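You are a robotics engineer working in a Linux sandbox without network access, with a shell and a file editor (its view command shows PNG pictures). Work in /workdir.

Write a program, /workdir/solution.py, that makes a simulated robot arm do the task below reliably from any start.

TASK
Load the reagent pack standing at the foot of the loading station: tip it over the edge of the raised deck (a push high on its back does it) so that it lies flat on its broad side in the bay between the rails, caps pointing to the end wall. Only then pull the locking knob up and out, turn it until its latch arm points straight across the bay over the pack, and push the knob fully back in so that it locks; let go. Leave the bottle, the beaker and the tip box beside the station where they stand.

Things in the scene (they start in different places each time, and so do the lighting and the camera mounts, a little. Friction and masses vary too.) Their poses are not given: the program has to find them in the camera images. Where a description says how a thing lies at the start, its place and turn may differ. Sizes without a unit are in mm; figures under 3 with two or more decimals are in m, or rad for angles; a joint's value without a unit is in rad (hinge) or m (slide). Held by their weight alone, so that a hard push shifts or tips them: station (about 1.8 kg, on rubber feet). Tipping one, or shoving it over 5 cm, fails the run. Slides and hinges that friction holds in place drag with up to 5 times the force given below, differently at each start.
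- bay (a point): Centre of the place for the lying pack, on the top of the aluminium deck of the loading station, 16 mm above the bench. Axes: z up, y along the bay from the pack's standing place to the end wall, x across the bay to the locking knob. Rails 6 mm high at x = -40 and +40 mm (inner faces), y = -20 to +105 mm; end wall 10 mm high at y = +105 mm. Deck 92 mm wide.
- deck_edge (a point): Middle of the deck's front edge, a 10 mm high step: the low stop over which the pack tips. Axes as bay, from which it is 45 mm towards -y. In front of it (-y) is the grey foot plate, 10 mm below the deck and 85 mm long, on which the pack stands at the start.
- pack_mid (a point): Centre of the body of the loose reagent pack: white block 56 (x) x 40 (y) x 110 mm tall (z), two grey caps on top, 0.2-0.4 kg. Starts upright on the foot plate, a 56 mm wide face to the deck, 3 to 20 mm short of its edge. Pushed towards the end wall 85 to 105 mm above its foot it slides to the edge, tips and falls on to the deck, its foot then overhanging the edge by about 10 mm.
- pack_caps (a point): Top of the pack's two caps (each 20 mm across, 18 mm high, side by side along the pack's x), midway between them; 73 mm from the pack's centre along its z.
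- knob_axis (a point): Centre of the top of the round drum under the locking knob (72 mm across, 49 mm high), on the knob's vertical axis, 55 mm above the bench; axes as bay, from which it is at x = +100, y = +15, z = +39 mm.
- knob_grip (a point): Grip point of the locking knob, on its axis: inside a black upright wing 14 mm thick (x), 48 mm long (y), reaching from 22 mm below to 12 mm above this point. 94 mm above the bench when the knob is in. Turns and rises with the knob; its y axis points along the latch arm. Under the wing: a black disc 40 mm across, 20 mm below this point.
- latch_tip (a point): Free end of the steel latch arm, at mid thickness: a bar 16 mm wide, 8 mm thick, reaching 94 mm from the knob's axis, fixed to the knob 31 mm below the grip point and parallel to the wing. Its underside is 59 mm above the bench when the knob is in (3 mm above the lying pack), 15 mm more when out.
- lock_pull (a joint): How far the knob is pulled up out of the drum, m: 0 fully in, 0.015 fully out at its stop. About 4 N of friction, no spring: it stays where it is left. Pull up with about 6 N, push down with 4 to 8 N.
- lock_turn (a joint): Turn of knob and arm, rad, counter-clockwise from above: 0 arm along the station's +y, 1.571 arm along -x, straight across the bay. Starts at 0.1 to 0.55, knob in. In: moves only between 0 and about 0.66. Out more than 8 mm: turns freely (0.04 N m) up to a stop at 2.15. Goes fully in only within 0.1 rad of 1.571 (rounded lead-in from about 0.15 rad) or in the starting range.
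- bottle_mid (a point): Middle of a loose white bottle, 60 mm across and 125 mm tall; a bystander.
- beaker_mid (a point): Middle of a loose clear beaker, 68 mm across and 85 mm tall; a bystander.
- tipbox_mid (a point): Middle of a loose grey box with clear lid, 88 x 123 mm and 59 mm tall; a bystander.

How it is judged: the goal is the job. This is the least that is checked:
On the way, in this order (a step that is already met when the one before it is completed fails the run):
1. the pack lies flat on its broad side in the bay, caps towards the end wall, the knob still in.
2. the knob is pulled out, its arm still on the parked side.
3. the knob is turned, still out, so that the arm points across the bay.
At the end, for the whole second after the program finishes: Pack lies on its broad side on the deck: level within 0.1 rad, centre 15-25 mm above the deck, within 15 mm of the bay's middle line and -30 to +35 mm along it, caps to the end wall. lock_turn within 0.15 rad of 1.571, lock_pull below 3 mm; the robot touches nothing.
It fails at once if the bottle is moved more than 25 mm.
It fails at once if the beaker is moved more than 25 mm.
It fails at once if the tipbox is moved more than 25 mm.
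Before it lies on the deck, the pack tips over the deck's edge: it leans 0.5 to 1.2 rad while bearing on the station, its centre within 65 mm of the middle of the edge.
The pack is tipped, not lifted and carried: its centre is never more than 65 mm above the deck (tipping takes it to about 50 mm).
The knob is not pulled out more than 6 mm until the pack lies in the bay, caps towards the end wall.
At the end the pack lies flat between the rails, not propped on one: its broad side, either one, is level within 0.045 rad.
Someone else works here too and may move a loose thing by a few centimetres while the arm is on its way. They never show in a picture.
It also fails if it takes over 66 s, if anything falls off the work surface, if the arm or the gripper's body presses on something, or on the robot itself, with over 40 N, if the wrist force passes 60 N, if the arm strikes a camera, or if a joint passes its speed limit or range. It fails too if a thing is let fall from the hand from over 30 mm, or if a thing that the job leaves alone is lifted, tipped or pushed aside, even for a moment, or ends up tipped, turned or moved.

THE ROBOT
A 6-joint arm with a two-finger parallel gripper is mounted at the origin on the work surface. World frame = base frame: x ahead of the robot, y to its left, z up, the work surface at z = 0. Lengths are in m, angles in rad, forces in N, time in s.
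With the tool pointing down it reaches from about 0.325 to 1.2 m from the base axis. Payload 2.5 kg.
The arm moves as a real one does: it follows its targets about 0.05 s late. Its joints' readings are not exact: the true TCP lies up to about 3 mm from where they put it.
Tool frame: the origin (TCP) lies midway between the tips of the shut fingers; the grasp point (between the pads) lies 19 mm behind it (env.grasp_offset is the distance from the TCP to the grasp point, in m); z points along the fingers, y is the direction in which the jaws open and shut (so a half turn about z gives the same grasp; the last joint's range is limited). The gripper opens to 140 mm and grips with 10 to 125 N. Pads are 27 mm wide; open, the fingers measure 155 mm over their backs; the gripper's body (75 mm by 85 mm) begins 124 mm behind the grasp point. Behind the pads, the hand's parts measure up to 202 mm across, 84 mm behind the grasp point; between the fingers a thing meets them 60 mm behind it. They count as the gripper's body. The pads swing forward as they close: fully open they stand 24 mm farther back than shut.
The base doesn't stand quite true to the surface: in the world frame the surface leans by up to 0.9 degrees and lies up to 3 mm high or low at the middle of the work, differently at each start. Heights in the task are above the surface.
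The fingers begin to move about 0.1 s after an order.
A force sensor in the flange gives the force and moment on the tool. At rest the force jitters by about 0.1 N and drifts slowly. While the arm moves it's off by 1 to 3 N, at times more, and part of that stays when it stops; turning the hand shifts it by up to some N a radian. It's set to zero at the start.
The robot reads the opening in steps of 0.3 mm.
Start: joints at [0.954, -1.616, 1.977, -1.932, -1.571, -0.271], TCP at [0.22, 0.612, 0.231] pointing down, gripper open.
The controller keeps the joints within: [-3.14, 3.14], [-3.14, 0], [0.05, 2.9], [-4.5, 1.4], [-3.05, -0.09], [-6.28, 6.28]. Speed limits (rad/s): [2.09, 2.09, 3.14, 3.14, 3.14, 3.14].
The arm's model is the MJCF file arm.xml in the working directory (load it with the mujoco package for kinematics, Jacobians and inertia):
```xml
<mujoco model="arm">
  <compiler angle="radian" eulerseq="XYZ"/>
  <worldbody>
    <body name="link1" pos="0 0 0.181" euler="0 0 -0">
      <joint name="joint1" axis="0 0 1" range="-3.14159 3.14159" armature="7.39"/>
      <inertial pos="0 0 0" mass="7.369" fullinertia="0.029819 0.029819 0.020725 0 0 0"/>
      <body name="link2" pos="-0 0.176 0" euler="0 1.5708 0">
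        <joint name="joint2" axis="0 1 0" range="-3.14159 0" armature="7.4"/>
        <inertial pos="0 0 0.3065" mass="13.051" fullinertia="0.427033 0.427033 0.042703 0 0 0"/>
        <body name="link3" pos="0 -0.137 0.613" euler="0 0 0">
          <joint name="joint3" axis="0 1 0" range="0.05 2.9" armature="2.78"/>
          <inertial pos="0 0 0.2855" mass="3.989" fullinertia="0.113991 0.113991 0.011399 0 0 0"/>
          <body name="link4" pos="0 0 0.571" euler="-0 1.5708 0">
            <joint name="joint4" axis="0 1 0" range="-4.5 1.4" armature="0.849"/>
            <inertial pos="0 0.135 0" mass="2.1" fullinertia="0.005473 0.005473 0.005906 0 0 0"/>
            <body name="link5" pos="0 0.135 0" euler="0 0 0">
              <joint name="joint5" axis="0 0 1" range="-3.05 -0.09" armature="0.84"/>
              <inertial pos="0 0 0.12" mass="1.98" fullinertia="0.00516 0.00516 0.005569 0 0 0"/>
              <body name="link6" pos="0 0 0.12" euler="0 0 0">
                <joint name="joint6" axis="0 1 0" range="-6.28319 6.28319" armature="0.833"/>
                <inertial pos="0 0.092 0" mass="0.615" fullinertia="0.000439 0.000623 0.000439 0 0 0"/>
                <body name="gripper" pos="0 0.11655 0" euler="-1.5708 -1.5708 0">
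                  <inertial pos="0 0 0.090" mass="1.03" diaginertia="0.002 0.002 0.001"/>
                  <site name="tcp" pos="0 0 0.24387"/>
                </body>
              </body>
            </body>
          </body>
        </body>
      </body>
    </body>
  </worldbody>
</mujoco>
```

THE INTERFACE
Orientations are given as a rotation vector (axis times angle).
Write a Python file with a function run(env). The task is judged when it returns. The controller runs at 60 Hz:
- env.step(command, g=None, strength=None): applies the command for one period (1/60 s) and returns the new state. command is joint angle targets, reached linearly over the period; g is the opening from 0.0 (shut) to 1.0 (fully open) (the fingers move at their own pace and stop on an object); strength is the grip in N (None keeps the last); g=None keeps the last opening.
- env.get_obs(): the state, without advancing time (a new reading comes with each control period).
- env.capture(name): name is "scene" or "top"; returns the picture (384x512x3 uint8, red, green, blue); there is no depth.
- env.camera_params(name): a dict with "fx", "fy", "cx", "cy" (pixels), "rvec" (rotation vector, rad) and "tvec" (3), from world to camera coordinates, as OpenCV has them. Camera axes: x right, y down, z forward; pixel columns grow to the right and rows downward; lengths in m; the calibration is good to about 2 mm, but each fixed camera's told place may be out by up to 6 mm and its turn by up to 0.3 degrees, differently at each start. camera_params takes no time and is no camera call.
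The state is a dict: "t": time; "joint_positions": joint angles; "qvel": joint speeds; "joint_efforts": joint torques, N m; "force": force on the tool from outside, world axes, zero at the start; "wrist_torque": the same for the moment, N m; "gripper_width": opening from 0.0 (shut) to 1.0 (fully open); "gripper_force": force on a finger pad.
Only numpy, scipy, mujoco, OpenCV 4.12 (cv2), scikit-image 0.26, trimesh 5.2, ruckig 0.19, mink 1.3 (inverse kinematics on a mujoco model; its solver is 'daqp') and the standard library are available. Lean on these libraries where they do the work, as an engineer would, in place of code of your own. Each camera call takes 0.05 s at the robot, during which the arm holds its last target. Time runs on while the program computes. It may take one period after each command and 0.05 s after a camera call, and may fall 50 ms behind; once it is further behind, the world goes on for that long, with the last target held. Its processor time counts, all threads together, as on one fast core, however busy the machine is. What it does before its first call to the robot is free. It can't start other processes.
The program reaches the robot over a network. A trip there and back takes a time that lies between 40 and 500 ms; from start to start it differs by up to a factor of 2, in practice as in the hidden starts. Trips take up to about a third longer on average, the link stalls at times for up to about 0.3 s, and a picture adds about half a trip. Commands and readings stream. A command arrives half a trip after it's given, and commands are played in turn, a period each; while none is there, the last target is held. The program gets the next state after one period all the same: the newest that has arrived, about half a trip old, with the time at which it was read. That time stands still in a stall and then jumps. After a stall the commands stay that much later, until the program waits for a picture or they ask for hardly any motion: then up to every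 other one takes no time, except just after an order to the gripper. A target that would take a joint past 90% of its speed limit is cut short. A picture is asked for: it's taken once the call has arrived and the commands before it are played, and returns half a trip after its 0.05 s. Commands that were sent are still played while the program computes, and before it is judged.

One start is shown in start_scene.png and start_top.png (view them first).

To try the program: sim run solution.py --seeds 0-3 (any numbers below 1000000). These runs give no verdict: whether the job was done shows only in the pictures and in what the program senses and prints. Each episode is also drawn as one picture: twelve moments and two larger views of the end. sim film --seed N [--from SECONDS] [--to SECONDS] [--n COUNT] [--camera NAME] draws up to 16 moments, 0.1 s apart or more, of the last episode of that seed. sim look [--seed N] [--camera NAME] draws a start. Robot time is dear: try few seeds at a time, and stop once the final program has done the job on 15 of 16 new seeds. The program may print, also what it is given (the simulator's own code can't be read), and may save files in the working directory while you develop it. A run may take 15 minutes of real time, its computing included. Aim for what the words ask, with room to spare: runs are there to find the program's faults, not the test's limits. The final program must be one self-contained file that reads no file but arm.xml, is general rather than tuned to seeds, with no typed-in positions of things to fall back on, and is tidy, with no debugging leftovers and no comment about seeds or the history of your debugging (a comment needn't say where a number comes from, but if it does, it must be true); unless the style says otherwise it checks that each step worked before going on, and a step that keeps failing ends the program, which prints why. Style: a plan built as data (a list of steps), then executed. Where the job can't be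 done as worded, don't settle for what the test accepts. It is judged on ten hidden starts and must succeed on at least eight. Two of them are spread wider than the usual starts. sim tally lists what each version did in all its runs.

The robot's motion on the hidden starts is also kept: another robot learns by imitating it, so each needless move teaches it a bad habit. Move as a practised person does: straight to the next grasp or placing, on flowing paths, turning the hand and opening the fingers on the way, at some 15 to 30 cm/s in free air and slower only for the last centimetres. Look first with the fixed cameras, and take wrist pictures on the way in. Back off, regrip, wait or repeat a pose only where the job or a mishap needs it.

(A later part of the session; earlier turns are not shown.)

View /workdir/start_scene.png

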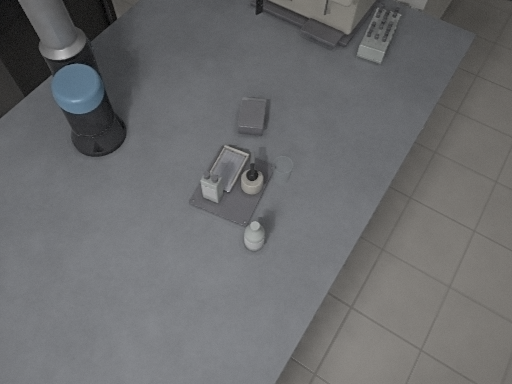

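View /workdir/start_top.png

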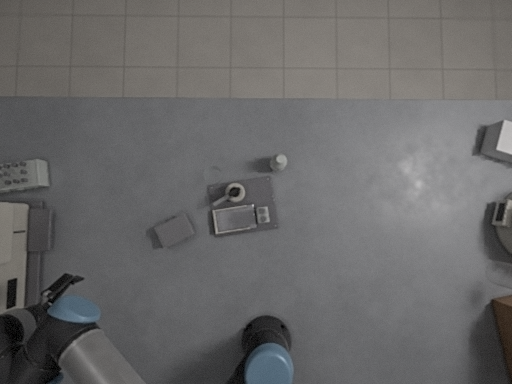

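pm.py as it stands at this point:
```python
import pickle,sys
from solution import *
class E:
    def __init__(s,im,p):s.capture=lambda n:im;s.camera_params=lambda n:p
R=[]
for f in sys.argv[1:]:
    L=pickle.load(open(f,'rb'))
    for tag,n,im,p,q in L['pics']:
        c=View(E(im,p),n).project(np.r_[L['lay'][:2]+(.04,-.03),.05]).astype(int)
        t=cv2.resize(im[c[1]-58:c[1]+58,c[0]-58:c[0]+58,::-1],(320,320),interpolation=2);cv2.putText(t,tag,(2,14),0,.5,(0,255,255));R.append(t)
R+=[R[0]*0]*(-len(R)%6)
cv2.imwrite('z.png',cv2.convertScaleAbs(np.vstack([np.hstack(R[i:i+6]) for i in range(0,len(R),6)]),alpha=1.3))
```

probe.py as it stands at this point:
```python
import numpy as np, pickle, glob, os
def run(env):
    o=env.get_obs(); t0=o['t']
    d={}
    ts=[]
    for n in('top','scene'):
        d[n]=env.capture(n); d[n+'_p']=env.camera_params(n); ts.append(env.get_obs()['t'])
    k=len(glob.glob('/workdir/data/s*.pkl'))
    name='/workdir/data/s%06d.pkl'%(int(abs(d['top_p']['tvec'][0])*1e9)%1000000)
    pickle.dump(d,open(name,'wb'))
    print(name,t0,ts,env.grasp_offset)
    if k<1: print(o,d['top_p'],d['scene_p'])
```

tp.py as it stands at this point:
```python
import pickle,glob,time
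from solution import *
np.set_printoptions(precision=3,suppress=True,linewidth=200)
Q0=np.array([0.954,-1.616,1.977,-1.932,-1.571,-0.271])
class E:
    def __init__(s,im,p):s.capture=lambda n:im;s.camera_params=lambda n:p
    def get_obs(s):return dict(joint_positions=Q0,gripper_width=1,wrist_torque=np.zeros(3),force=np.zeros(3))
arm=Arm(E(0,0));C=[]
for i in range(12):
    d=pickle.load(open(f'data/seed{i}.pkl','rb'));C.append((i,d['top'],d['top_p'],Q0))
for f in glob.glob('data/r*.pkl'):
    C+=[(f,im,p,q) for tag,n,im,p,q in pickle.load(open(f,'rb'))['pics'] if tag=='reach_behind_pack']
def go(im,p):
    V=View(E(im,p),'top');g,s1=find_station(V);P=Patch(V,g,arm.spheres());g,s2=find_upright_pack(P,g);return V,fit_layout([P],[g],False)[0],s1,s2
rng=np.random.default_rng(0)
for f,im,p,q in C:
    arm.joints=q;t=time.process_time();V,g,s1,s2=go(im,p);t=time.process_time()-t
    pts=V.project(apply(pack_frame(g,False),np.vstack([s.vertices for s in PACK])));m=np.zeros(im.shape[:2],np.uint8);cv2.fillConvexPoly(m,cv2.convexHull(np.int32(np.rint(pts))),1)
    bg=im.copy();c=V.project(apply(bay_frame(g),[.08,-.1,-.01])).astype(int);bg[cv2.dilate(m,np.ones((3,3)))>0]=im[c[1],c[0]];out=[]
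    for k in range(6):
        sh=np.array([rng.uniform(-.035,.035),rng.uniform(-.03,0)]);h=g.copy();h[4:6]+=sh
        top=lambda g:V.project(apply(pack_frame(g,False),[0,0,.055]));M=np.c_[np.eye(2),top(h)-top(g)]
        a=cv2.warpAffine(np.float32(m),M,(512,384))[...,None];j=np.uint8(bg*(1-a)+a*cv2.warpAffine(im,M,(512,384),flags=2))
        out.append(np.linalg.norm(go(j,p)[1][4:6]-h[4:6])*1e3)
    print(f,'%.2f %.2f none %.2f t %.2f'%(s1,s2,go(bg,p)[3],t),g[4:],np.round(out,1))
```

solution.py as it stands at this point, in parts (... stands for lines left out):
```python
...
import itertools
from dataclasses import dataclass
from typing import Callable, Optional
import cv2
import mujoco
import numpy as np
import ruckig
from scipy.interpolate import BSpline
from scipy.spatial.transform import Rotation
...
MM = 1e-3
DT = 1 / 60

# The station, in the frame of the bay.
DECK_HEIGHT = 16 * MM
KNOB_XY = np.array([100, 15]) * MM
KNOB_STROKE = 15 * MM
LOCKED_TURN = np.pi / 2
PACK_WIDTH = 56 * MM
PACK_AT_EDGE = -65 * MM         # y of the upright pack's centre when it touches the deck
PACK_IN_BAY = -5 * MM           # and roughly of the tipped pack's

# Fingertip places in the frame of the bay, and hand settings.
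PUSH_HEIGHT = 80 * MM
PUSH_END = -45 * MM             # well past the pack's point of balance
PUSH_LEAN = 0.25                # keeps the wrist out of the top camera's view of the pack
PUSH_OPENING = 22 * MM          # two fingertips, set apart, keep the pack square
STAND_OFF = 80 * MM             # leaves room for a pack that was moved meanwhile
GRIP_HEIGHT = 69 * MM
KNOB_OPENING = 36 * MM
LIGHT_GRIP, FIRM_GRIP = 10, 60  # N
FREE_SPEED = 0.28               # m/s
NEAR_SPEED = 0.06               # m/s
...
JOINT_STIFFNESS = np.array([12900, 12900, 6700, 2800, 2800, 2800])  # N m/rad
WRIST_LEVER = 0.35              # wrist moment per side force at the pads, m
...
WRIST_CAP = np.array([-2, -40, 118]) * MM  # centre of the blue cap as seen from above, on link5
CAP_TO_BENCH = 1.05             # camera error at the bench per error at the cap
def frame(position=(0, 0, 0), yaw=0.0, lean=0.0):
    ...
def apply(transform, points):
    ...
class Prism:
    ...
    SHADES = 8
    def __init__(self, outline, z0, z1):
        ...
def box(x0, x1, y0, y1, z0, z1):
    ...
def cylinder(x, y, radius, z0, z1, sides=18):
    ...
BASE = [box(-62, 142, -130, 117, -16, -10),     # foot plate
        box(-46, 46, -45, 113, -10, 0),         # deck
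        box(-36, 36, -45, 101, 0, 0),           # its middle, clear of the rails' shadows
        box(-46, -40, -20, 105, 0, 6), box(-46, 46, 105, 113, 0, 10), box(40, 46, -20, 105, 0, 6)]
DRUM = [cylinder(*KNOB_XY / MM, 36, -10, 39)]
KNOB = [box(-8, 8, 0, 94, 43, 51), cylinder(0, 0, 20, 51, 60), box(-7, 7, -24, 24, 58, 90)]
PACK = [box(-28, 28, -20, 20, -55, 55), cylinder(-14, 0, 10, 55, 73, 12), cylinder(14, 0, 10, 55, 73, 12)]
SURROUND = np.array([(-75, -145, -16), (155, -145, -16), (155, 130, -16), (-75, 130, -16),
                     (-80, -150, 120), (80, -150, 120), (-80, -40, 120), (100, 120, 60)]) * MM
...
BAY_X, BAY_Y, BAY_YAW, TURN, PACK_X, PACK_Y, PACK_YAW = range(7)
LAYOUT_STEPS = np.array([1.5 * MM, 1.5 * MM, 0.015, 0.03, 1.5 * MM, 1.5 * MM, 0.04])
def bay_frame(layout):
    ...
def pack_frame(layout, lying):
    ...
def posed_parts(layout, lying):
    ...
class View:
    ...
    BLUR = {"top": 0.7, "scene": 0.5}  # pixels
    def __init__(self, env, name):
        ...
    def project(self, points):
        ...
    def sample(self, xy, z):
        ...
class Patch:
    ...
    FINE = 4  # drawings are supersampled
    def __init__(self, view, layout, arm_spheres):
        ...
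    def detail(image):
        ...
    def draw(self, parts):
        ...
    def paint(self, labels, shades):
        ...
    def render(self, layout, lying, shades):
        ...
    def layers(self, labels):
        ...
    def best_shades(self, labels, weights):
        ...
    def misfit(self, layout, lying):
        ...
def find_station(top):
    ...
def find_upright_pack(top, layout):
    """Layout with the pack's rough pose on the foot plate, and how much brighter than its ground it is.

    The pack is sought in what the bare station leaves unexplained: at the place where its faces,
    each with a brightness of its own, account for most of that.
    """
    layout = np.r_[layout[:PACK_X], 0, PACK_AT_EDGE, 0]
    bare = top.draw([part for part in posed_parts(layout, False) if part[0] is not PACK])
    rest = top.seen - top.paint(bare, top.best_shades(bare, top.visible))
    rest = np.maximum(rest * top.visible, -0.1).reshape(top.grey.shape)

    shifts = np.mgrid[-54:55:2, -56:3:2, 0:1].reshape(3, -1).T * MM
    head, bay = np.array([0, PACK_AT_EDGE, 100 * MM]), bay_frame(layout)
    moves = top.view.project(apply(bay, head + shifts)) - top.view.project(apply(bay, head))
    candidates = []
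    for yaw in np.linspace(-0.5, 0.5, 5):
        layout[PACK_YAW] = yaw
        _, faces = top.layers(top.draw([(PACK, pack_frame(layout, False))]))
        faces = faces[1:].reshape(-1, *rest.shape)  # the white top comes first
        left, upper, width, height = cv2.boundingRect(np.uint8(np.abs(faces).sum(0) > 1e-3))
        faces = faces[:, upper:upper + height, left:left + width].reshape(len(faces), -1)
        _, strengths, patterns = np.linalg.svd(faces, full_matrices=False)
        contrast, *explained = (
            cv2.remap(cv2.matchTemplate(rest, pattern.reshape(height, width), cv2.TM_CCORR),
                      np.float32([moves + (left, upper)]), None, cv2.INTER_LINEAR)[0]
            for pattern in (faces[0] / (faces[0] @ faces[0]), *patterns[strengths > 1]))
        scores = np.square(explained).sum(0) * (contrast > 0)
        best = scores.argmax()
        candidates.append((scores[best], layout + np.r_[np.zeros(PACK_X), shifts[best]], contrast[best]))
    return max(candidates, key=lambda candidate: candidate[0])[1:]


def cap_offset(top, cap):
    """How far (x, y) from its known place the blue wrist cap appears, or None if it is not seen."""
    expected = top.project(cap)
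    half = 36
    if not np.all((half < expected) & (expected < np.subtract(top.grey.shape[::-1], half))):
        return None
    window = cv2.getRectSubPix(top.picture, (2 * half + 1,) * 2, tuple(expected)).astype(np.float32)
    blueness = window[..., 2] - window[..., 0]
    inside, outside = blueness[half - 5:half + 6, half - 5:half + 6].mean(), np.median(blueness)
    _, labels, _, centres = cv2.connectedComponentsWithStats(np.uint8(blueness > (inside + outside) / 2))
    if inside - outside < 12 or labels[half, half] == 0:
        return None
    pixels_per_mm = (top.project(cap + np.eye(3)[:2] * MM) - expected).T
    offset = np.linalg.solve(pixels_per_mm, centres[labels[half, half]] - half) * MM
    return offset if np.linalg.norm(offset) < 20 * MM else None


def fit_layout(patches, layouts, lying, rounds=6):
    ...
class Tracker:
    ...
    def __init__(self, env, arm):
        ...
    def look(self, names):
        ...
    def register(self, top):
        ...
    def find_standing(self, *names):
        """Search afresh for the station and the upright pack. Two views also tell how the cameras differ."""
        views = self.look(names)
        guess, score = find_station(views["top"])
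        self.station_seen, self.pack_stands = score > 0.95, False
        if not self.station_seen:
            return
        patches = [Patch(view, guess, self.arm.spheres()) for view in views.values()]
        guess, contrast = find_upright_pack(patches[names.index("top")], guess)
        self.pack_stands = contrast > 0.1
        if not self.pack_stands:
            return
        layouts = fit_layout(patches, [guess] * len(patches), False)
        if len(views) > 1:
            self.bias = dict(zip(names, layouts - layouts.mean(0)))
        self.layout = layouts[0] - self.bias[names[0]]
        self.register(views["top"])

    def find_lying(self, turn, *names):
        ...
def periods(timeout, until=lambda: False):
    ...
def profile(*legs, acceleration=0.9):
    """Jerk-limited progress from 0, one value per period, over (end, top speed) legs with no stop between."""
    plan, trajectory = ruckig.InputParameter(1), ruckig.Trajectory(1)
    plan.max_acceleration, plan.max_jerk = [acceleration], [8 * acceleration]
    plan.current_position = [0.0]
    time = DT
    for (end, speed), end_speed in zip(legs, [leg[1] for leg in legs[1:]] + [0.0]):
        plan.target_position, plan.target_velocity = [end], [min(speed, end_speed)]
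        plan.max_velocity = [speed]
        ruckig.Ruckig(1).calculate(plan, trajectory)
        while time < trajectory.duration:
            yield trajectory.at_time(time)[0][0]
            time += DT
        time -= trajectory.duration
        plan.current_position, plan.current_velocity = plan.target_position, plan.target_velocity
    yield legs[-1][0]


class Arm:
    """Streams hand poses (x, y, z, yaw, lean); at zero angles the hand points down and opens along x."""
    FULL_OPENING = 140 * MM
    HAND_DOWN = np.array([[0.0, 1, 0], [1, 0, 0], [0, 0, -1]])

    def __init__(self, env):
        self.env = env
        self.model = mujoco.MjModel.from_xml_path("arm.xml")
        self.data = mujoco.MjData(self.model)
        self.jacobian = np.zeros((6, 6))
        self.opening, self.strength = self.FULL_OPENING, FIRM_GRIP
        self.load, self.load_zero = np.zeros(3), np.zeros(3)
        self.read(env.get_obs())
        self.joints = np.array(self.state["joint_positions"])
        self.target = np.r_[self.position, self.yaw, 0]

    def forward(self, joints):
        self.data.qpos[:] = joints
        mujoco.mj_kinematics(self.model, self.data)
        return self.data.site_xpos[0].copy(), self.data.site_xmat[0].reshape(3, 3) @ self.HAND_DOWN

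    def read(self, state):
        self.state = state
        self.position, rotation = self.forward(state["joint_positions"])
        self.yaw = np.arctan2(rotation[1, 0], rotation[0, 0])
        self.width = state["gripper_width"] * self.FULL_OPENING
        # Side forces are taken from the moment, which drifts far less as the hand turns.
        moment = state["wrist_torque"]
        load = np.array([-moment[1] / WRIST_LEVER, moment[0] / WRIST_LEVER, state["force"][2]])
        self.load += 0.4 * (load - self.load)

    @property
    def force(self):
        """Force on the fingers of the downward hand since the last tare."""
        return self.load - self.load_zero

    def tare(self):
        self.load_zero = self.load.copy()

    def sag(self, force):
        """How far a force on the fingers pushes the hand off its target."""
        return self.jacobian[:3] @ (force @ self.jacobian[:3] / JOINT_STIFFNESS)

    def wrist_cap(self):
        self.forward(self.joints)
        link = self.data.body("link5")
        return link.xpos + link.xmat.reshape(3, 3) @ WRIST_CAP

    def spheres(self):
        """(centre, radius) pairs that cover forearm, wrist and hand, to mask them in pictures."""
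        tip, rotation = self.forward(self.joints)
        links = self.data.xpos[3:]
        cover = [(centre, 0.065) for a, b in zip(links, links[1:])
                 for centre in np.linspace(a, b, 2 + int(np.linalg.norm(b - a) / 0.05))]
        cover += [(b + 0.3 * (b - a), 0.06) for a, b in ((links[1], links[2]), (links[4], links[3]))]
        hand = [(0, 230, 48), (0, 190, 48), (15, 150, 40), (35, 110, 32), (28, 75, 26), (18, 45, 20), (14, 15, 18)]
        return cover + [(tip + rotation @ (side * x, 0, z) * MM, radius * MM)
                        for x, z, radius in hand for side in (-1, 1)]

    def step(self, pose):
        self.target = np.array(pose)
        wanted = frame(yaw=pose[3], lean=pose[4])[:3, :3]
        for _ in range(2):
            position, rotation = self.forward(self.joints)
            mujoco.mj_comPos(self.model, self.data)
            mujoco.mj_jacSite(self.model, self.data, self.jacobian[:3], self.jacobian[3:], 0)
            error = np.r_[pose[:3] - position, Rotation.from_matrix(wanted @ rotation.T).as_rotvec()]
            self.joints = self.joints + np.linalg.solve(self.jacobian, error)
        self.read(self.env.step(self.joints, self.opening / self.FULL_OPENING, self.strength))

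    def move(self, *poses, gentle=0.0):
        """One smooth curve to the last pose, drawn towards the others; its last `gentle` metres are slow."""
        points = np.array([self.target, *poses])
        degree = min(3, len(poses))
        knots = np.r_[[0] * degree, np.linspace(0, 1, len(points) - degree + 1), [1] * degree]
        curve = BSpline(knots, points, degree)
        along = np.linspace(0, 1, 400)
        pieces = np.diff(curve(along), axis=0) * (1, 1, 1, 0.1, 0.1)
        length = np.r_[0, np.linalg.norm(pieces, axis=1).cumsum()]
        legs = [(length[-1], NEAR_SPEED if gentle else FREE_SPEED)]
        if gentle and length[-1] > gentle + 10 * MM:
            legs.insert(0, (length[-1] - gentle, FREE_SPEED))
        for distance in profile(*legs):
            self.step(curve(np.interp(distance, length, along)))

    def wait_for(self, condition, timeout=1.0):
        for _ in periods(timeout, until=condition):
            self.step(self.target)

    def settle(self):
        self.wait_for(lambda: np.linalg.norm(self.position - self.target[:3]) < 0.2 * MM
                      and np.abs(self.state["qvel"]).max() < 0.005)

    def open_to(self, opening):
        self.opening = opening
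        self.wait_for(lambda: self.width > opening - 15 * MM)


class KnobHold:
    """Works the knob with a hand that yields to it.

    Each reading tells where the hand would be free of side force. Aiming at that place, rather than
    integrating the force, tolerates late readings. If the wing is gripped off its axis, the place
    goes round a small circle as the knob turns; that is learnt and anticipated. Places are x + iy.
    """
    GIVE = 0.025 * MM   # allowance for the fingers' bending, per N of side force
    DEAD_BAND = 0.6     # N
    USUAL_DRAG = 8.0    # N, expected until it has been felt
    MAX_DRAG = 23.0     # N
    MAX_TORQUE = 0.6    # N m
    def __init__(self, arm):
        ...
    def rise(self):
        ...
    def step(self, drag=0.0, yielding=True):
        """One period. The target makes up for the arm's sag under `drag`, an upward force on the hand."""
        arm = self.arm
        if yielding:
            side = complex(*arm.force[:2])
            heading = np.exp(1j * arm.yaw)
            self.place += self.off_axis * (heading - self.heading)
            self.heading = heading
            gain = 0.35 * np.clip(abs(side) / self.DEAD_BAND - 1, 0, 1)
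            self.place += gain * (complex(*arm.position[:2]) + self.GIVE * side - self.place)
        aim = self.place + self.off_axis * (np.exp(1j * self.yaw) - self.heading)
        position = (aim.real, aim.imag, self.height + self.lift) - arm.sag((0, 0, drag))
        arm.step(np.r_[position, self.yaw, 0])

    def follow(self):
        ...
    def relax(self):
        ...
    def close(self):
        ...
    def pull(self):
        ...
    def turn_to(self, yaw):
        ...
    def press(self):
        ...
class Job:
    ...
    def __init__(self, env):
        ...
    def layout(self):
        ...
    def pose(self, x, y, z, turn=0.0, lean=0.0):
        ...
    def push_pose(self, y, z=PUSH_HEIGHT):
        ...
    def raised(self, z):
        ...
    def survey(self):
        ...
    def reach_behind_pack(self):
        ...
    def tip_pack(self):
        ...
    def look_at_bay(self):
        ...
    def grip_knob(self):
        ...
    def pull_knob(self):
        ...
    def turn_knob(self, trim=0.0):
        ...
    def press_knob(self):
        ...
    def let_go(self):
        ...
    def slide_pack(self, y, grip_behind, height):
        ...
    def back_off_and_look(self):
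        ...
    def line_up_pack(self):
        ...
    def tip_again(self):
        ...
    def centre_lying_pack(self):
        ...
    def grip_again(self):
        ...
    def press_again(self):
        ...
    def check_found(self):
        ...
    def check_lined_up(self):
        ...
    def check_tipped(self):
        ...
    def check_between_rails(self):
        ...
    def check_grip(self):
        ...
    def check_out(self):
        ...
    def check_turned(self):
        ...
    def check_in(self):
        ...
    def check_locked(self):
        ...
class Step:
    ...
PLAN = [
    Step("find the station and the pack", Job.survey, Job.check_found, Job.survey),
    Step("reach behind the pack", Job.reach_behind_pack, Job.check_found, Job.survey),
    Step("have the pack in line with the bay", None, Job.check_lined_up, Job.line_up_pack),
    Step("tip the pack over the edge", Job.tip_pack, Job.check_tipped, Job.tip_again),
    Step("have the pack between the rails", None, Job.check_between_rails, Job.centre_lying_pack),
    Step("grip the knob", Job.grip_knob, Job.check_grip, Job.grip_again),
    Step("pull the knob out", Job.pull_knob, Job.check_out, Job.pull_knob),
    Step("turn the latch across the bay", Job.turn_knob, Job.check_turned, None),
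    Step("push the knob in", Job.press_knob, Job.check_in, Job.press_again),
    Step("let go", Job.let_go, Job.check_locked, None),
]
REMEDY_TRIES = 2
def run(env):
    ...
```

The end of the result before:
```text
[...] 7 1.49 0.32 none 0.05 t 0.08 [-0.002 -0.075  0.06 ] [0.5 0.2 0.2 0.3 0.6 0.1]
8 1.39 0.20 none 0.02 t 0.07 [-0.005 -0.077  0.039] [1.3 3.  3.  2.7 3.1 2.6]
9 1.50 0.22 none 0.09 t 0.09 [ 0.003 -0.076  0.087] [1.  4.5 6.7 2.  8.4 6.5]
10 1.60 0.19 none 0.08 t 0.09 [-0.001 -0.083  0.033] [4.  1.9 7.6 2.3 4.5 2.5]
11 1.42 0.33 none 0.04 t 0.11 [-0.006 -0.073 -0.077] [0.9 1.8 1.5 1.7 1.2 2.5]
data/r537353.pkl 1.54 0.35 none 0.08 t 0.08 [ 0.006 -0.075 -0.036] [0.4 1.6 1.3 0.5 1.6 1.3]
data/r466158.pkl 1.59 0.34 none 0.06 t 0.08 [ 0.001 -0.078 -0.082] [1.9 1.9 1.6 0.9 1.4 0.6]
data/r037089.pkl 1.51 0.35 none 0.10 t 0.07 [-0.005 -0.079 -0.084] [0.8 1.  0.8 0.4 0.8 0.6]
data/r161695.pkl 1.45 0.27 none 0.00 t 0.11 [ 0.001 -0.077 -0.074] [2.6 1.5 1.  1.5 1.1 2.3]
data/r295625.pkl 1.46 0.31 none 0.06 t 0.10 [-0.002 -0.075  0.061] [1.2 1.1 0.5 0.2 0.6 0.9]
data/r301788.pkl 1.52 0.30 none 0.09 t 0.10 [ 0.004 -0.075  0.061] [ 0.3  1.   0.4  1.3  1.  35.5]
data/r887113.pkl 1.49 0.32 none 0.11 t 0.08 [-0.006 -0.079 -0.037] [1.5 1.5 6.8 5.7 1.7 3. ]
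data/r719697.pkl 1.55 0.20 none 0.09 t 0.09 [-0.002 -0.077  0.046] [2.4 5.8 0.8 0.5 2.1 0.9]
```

```bash
cd /workdir; cat > mis.py <<'E'

def displace(job):
    real=job.pose
    dx=.025 if job.layout[BAY_YAW]>0 else -.025
    job.pose=lambda x,y,z,turn=0.,lean=0.: real(dx,y-.02,z,.3,lean) if x==0 else real(x,y,z,turn,lean)
    job.slide_pack(PACK_AT_EDGE-.008,0.,.06);job.pose=real
    job.layout[PACK_X:]=dx,-.093,.3
    job.arm.move(job.pose(dx+.015,-.143,.08,.3,PUSH_LEAN))
    job.back_off_and_look()
def misturn(job): job.turn_knob(-.25)
N=lambda j:None
PLAN.insert(8,Step('x',misturn,N,None));PLAN.insert(6,Step('x',Job.grip_again,N,None));PLAN.insert(4,Step('x',Job.centre_lying_pack,N,None));PLAN.insert(2,Step('x',displace,N,None))
E
cat solution.py tail.py > dev.py; sim run dev.py --seeds 8; cat solution.py mis.py tail.py > dev2.py; sim run dev2.py --seeds 9-10; python pm.py data/r896460.pkl data/r846730.pkl
```

View /workdir/z.png

```text
seed 8: ran (18.3 s, 0.54 s of it while the program computed)
  peaks (forces smoothed over 0.04 s; joint_speed as a share of its limit): {'wrist_N': 22.5, 'joint_speed': 0.38}
  printed:
    survey             t=0.0 [ 578.494 -161.227   -0.067    0.223   -2.769  -75.602    0.022] 110
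    reach_behind_pack  t=4.5 [ 576.473 -153.786   -0.067    0.206   -1.607  -77.267    0.025] 110
    tip_pack           t=6.8 [ 576.872 -155.168   -0.065    0.191   -0.566   -4.48    -0.01 ] 111
    grip_knob          t=10.7 side 11.0 fz -0.1..9.8 rise 0.0 w 11.1 off 0.0
    pull_knob          t=12.0 side 2.8 fz -13.8..2.4 rise 14.7 w 11.1 off 0.0
    turn_knob          t=14.4 side 2.5 fz -3.5..0.8 rise 14.8 w 11.1 off 4.3
    press_knob         t=15.8 side 3.2 fz -3.2..15.1 rise -0.3 w 11.1 off 4.3
    let_go             t=16.7 [ 578.482 -154.452   -0.08     1.558   -0.197   -3.928    0.036] 111
    The pack is loaded and the latch is locked.
    /workdir/data/r719697.pkl
seed 8 drawn, picture: /workdir/pics/film_24_8.png
1 run
seed 9: ran (6.18 s, 0.18 s of it while the program computed)
  peaks (forces smoothed over 0.04 s; joint_speed as a share of its limit): {'wrist_N': 4.4, 'joint_speed': 0.32}
  printed:
    survey             t=0.0 [624.766 -29.865   0.196   0.177   1.171 -74.163   0.012] 110
    reach_behind_pack  t=4.2 [624.766 -29.865   0.196   0.177   1.171 -74.163   0.012] 100
    Correcting 'reach behind the pack': no pack is seen standing on the foot plate.
    survey             t=4.2 [624.766 -29.865   0.196   0.177   1.171 -74.163   0.012] 100
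    Correcting 'reach behind the pack': no pack is seen standing on the foot plate.
    survey             t=4.2 [624.766 -29.865   0.196   0.177   1.171 -74.163   0.012] 100
    Stopped at 'reach behind the pack': no pack is seen standing on the foot plate.
    /workdir/data/r896460.pkl
seed 10: ran (42.04 s, 0.93 s of it while the program computed)
  peaks (forces smoothed over 0.04 s; joint_speed as a share of its limit): {'wrist_N': 35.6, 'joint_speed': 0.41}
  printed:
    survey             t=0.0 [526.466 -38.246  -0.238   0.287  -0.607 -82.374   0.035] 110
    reach_behind_pack  t=4.0 [526.185 -41.93   -0.243   0.289  -1.371 -82.201   0.028] 110
    displace           t=9.8 [526.508 -41.477  -0.244   0.297 -23.496 -92.665   0.31 ] 110
    Correcting 'have the pack in line with the bay': the pack stands -23 mm aside, 28 mm from the edge, turned 0.31 rad.
    line_up_pack       t=14.9 [526.236 -41.179  -0.244   0.304   0.937 -72.811  -0.008] 110
    tip_pack           t=16.8 [527.099 -40.869  -0.24    0.303   0.198 -11.685   0.005] 111
    centre_lying_pack  t=21.3 [527.037 -40.945  -0.24    0.296  -0.065  -5.054   0.008] 111
    grip_knob          t=25.0 side 9.0 fz -0.3..8.8 rise 0.0 w 11.1 off 0.0
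    grip_again         t=30.5 [527.32  -40.459  -0.244   0.324  -0.173  -5.038   0.021] 111
    pull_knob          t=31.8 side 2.7 fz -14.6..2.8 rise 14.8 w 11.1 off 0.0
    turn_knob          t=34.0 side 2.3 fz -2.2..1.0 rise 14.8 w 11.1 off 2.0
    misturn            t=35.1 side 2.2 fz -1.8..-0.4 rise 14.8 w 11.1 off 1.3
    press_knob         t=36.1 side 7.8 fz -1.5..28.2 rise 3.9 w 11.1 off 1.3
    Correcting 'push the knob in': the knob is still 3.9 mm out.
    press_again        t=39.5 side 11.6 fz -14.1..35.3 rise -0.3 w 11.1 off 1.9
    let_go             t=40.4 [528.752 -40.474  -0.251   1.578  -0.381  -2.967   0.026] 111
    The pack is loaded and the latch is locked.
    /workdir/data/r846730.pkl
seed 9 drawn, picture: /workdir/pics/film_26_9.png
seed 10 drawn, picture: /workdir/pics/film_26_10.png
2 run
```

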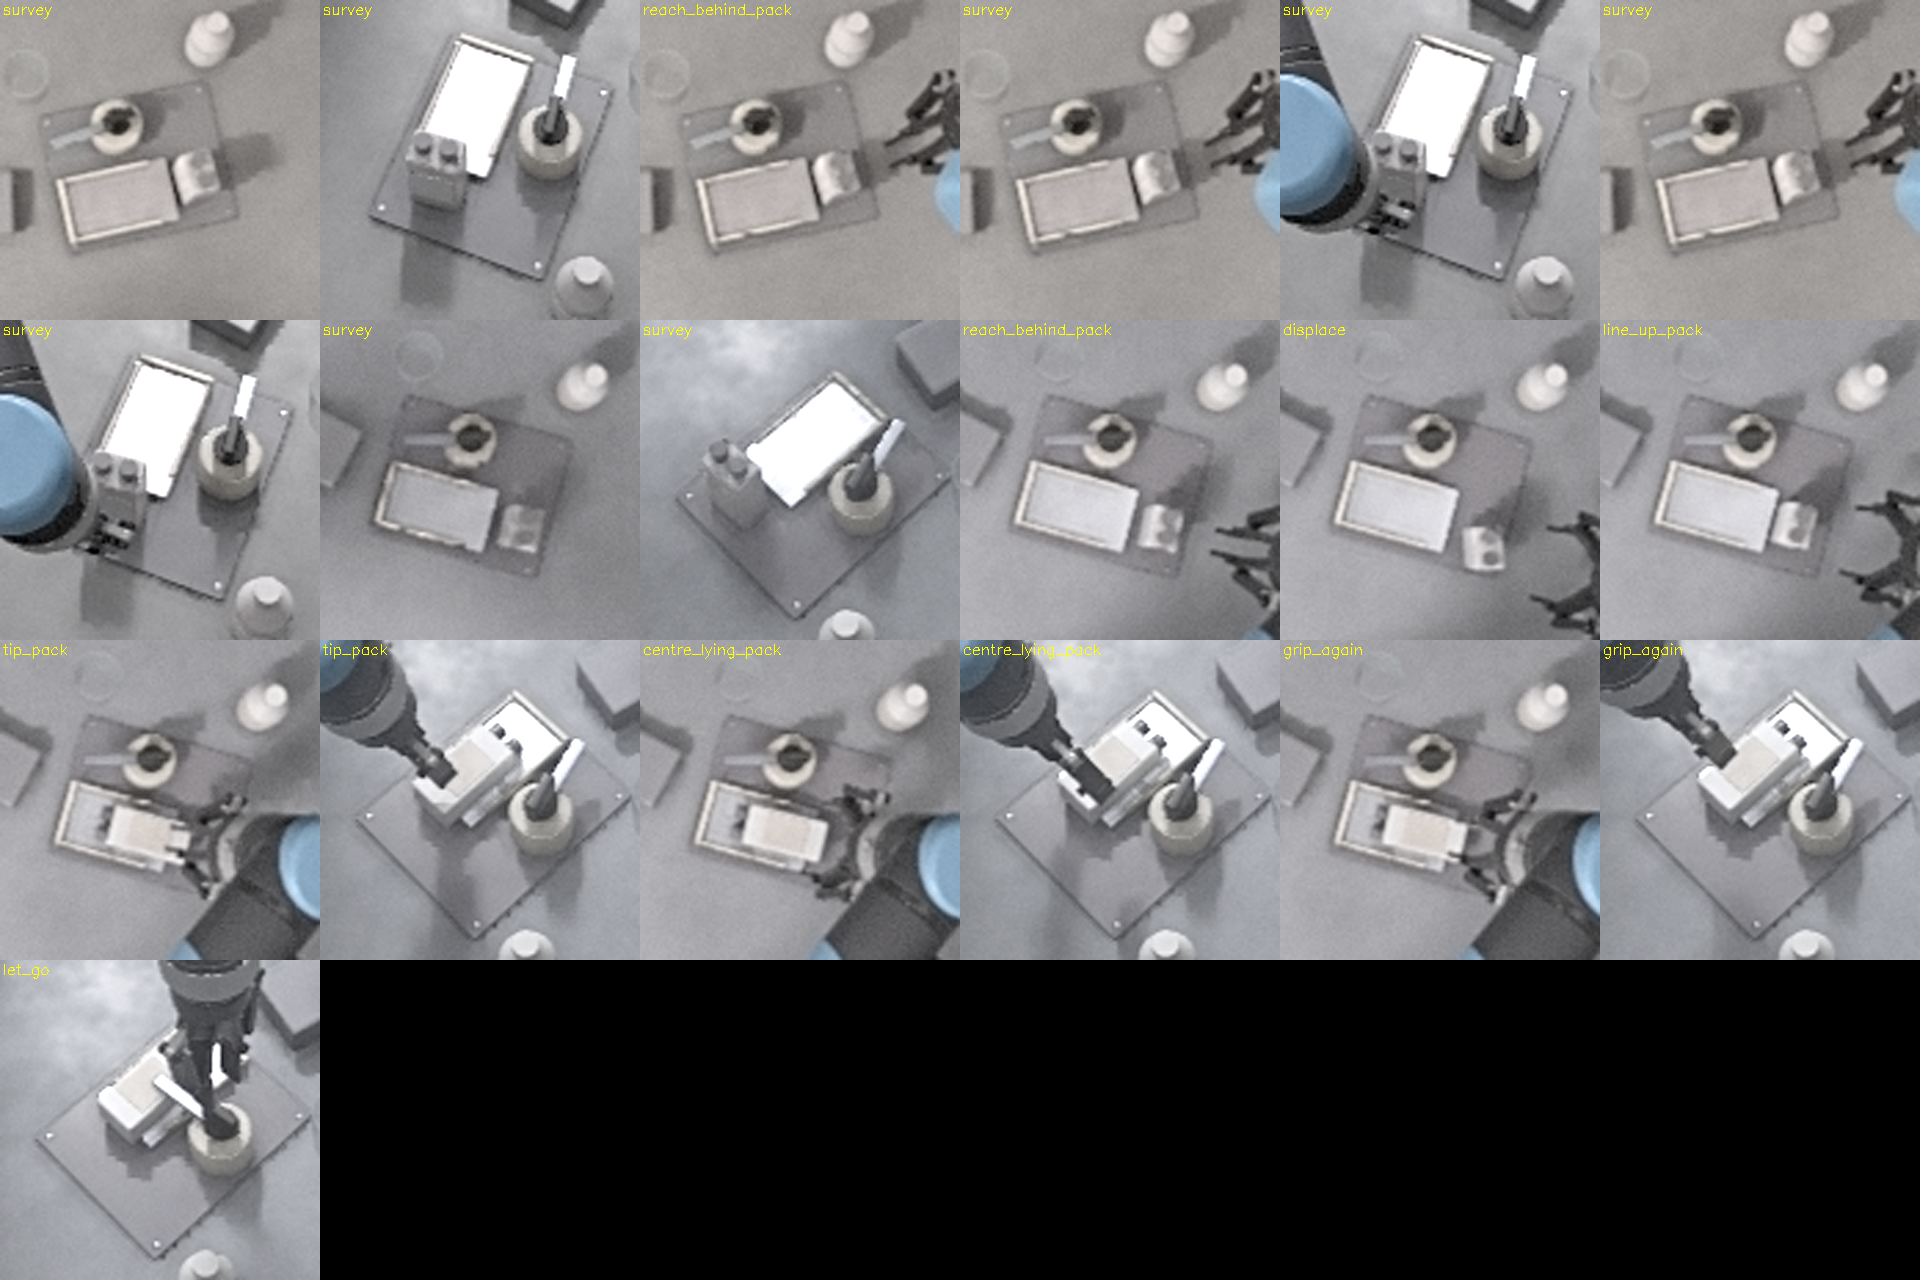

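```bash
cd /workdir; cat eh.py > edit3.py; cat >> edit3.py <<'E'
rep("and how much brighter than its ground it is.","and the strength of the evidence for it.")
rep("  # the white top comes first","")
rep("(faces[0] / (faces[0] @ faces[0]), *patterns","(faces.sum(0), *patterns")
rep("contrast, *explained","brighter, *explained");rep("(contrast > 0)","(brighter > 0)")
between("        best = scores.argmax()","def cap_offset",'''        candidates.append((layout + np.r_[np.zeros(PACK_X), shifts[scores.argmax()]], scores.max()))
    return max(candidates, key=lambda candidate: candidate[1])


''')
rep('guess, contrast = find_upright','guess, evidence = find_upright');rep('contrast > 0.1','evidence > 1.0')
rep('''    GIVE = 0.025 * MM   # allowance for the fingers' bending, per N of side force
''','''    GIVE = 0.025 * MM   # allowance for the fingers' bending, per N of side force
    LONE_GIVE = 0.07 * MM  # the same while only one finger touches
''')
rep('''            self.place += gain * (complex(*arm.position[:2]) + self.GIVE * side''','''            give = self.LONE_GIVE if arm.width > WING_THICKNESS + MM else self.GIVE
            self.place += gain * (complex(*arm.position[:2]) + give * side''')
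rep('LOCKED_TURN = np','WING_THICKNESS = 14 * MM\nLOCKED_TURN = np')
open('solution.py','w').write(s)
E
python edit3.py; sim run probe.py --seeds 12-35 >/dev/null
sed -i "s/^for i in range(12):/for i in sorted(glob.glob('data\/s*.pkl')):/; s/open(f'data\/seed{i}.pkl'/open(i/; s/,t),g\[4:\]/,t),g/; s/range(6)/range(4)/" tp.py; OPENBLAS_NUM_THREADS=1 python tp.py
```

```text
data/s078883.pkl 1.54 4.61 none 0.20 t 0.09 [ 0.479  0.08   0.319  0.484 -0.006 -0.084  0.081] [1.  0.8 0.6 0.2]
data/s096263.pkl 1.45 5.21 none 0.85 t 0.08 [ 0.52   0.022 -0.121  0.214  0.004 -0.076 -0.038] [0.9 0.9 1.1 1.2]
data/s130724.pkl 1.48 6.83 none 0.48 t 0.06 [ 0.523  0.178 -0.311  0.247 -0.002 -0.076  0.003] [0.4 1.7 1.  2.6]
data/s134631.pkl 1.53 4.91 none 0.61 t 0.08 [ 0.582  0.15  -0.169  0.511 -0.004 -0.074 -0.091] [0.6 0.7 0.2 0.4]
data/s148725.pkl 1.57 6.53 none 1.34 t 0.06 [ 0.542  0.017  0.255  0.328  0.002 -0.077  0.02 ] [0.4 1.6 0.7 1.6]
data/s170777.pkl 1.57 9.82 none 1.06 t 0.09 [ 0.524 -0.028  0.105  0.115 -0.    -0.074  0.088] [1.5 1.5 0.6 0.4]
data/s195842.pkl 1.48 8.53 none 0.86 t 0.08 [ 0.549 -0.049 -0.014  0.282 -0.004 -0.073 -0.073] [11.8  1.7  2.1  2. ]
data/s288260.pkl 1.55 10.02 none 0.61 t 0.08 [ 0.518 -0.016  0.061  0.44  -0.006 -0.076  0.05 ] [0.6 0.7 1.4 0.8]
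data/s318874.pkl 1.57 6.54 none 0.19 t 0.11 [ 0.574 -0.119  0.151  0.355  0.004 -0.077 -0.08 ] [1.6 1.5 4.6 0.2]
data/s362379.pkl 1.53 5.23 none 0.42 t 0.07 [ 0.493  0.106 -0.122  0.476  0.002 -0.073  0.018] [0.9 0.9 0.9 0.5]
data/s398002.pkl 1.47 7.08 none 0.80 t 0.07 [ 0.467 -0.16  -0.34   0.281  0.004 -0.077  0.043] [0.4 0.7 1.  0.8]
data/s442258.pkl 1.60 5.69 none 0.79 t 0.07 [ 0.52   0.104 -0.324  0.324  0.002 -0.082 -0.029] [0.3 0.2 0.1 0.2]
data/s581091.pkl 1.51 2.42 none 1.29 t 0.10 [ 0.516 -0.103 -0.106  0.109  0.002 -0.083  0.058] [ 1.2  1.3 30.1  0.8]
data/s637566.pkl 1.53 3.23 none 1.11 t 0.10 [ 0.515 -0.113 -0.086  0.158 -0.005 -0.081  0.033] [21.7  0.9  1.9 35.5]
data/s685284.pkl 1.54 8.03 none 1.21 t 0.08 [ 0.606  0.011 -0.226  0.513 -0.004 -0.081 -0.063] [2.4 1.1 2.5 2.4]
data/s714369.pkl 1.55 5.19 none 1.37 t 0.07 [ 0.588  0.022 -0.019  0.564 -0.003 -0.075  0.091] [1.2 0.6 1.  1.7]
data/s721708.pkl 1.62 5.87 none 0.22 t 0.06 [ 0.499  0.071 -0.291  0.364  0.004 -0.077  0.018] [0.  0.6 0.6 0.6]
data/s733090.pkl 1.61 9.22 none 0.51 t 0.06 [ 0.522  0.034 -0.16   0.124 -0.005 -0.082 -0.022] [2.3 3.1 1.8 3.4]
data/s748460.pkl 1.50 5.73 none 0.94 t 0.08 [ 0.585  0.121 -0.267  0.415  0.001 -0.074 -0.059] [0.4 0.4 0.6 1.4]
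data/s751215.pkl 1.53 6.09 none 0.48 t 0.07 [ 0.499  0.047 -0.053  0.136 -0.002 -0.076  0.075] [0.8 0.4 1.8 1.9]
data/s754438.pkl 1.52 8.38 none 0.34 t 0.07 [ 0.482  0.125 -0.169  0.205  0.002 -0.079  0.005] [0.1 0.1 0.5 0.3]
data/s883112.pkl 1.48 5.25 none 0.29 t 0.05 [ 0.601  0.09   0.063  0.294  0.002 -0.074 -0.056] [0.4 0.5 0.7 1. ]
data/s995400.pkl 1.58 5.64 none 0.64 t 0.08 [ 0.513  0.155 -0.119  0.41  -0.004 -0.082  0.088] [0.1 0.8 0.6 1.1]
data/s996516.pkl 1.55 7.08 none 0.49 t 0.08 [ 0.549  0.03  -0.093  0.465 -0.003 -0.08   0.033] [2.2 1.  1.  1.4]
data/seed0.pkl 1.58 8.35 none 0.81 t 0.08 [ 0.486  0.063  0.344  0.279  0.006 -0.078  0.038] [1.  0.3 0.5 0.4]
data/seed1.pkl 1.53 4.45 none 0.22 t 0.08 [ 0.417  0.116  0.22   0.194  0.004 -0.075  0.045] [1.  1.3 0.7 1.2]
data/seed10.pkl 1.60 4.19 none 0.65 t 0.08 [ 0.525 -0.04  -0.244  0.297 -0.001 -0.083  0.033] [1.6 6.4 1.3 5. ]
data/seed11.pkl 1.42 8.22 none 0.71 t 0.10 [ 0.493 -0.031 -0.322  0.554 -0.006 -0.073 -0.077] [1.1 1.1 2.3 2.7]
data/seed2.pkl 1.50 9.32 none 0.36 t 0.08 [ 0.588 -0.087 -0.291  0.247  0.001 -0.077 -0.066] [0.8 0.8 1.5 0.6]
data/seed3.pkl 1.49 6.59 none 0.78 t 0.09 [ 0.453  0.032  0.056  0.441 -0.006 -0.079 -0.05 ] [0.6 1.2 0.9 0.5]
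data/seed4.pkl 1.51 9.10 none 0.94 t 0.08 [ 0.485  0.007 -0.293  0.525  0.001 -0.078 -0.077] [0.7 1.2 0.4 0.4]
data/seed5.pkl 1.55 6.73 none 0.43 t 0.07 [ 0.458  0.122 -0.152  0.127 -0.006 -0.079 -0.106] [0.9 0.6 0.5 0.5]
data/seed6.pkl 1.56 5.08 none 0.16 t 0.08 [ 0.537  0.027 -0.079  0.41   0.006 -0.075 -0.045] [1.1 0.9 0.4 0.4]
data/seed7.pkl 1.49 9.22 none 0.77 t 0.08 [ 0.436 -0.014 -0.189  0.443 -0.002 -0.075  0.06 ] [0.7 0.6 0.4 0.3]
data/seed8.pkl 1.39 4.74 none 0.93 t 0.06 [ 0.579 -0.161 -0.068  0.243 -0.005 -0.077  0.039] [1.9 1.5 2.4 3.6]
data/seed9.pkl 1.50 6.14 none 0.58 t 0.08 [ 0.625 -0.03   0.185  0.144  0.003 -0.076  0.087] [1.2 3.5 1.1 0.5]
data/r537353.pkl 1.54 4.98 none 0.42 t 0.08 [ 0.537  0.027 -0.078  0.409  0.006 -0.075 -0.036] [0.4 0.7 0.5 1.1]
data/r846730.pkl 1.53 5.39 none 0.28 t 0.06 [ 0.526 -0.04  -0.243  0.289 -0.001 -0.082  0.028] [1.  0.4 1.  0.9]
data/r466158.pkl 1.59 6.69 none 0.34 t 0.08 [ 0.485  0.007 -0.29   0.519  0.001 -0.078 -0.082] [0.3 0.8 1.4 1.2]
data/r037089.pkl 1.51 5.87 none 0.56 t 0.07 [ 0.458  0.122 -0.151  0.125 -0.005 -0.079 -0.084] [0.9 0.2 0.3 1. ]
data/r161695.pkl 1.45 8.76 none 0.31 t 0.10 [ 0.588 -0.086 -0.29   0.239  0.001 -0.077 -0.074] [1.7 2.3 1.3 0.9]
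data/r295625.pkl 1.46 8.99 none 0.92 t 0.10 [ 0.437 -0.014 -0.192  0.453 -0.002 -0.075  0.061] [0.6 1.2 0.6 0.4]
data/r896460.pkl 1.45 6.07 none 0.47 t 0.08 [ 0.623 -0.03   0.189  0.119  0.004 -0.077  0.075] [2.3 2.7 1.6 1.8]
data/r301788.pkl 1.52 4.08 none 0.48 t 0.10 [ 0.417  0.116  0.222  0.193  0.004 -0.075  0.061] [0.6 0.4 1.5 1.4]
data/r887113.pkl 1.49 6.62 none 0.96 t 0.08 [ 0.453  0.032  0.056  0.441 -0.006 -0.079 -0.037] [3.4 5.3 1.  0.4]
data/r719697.pkl 1.55 4.30 none 0.66 t 0.08 [ 0.576 -0.159 -0.067  0.206 -0.002 -0.077  0.025] [5.  1.  9.9 5.3]
```

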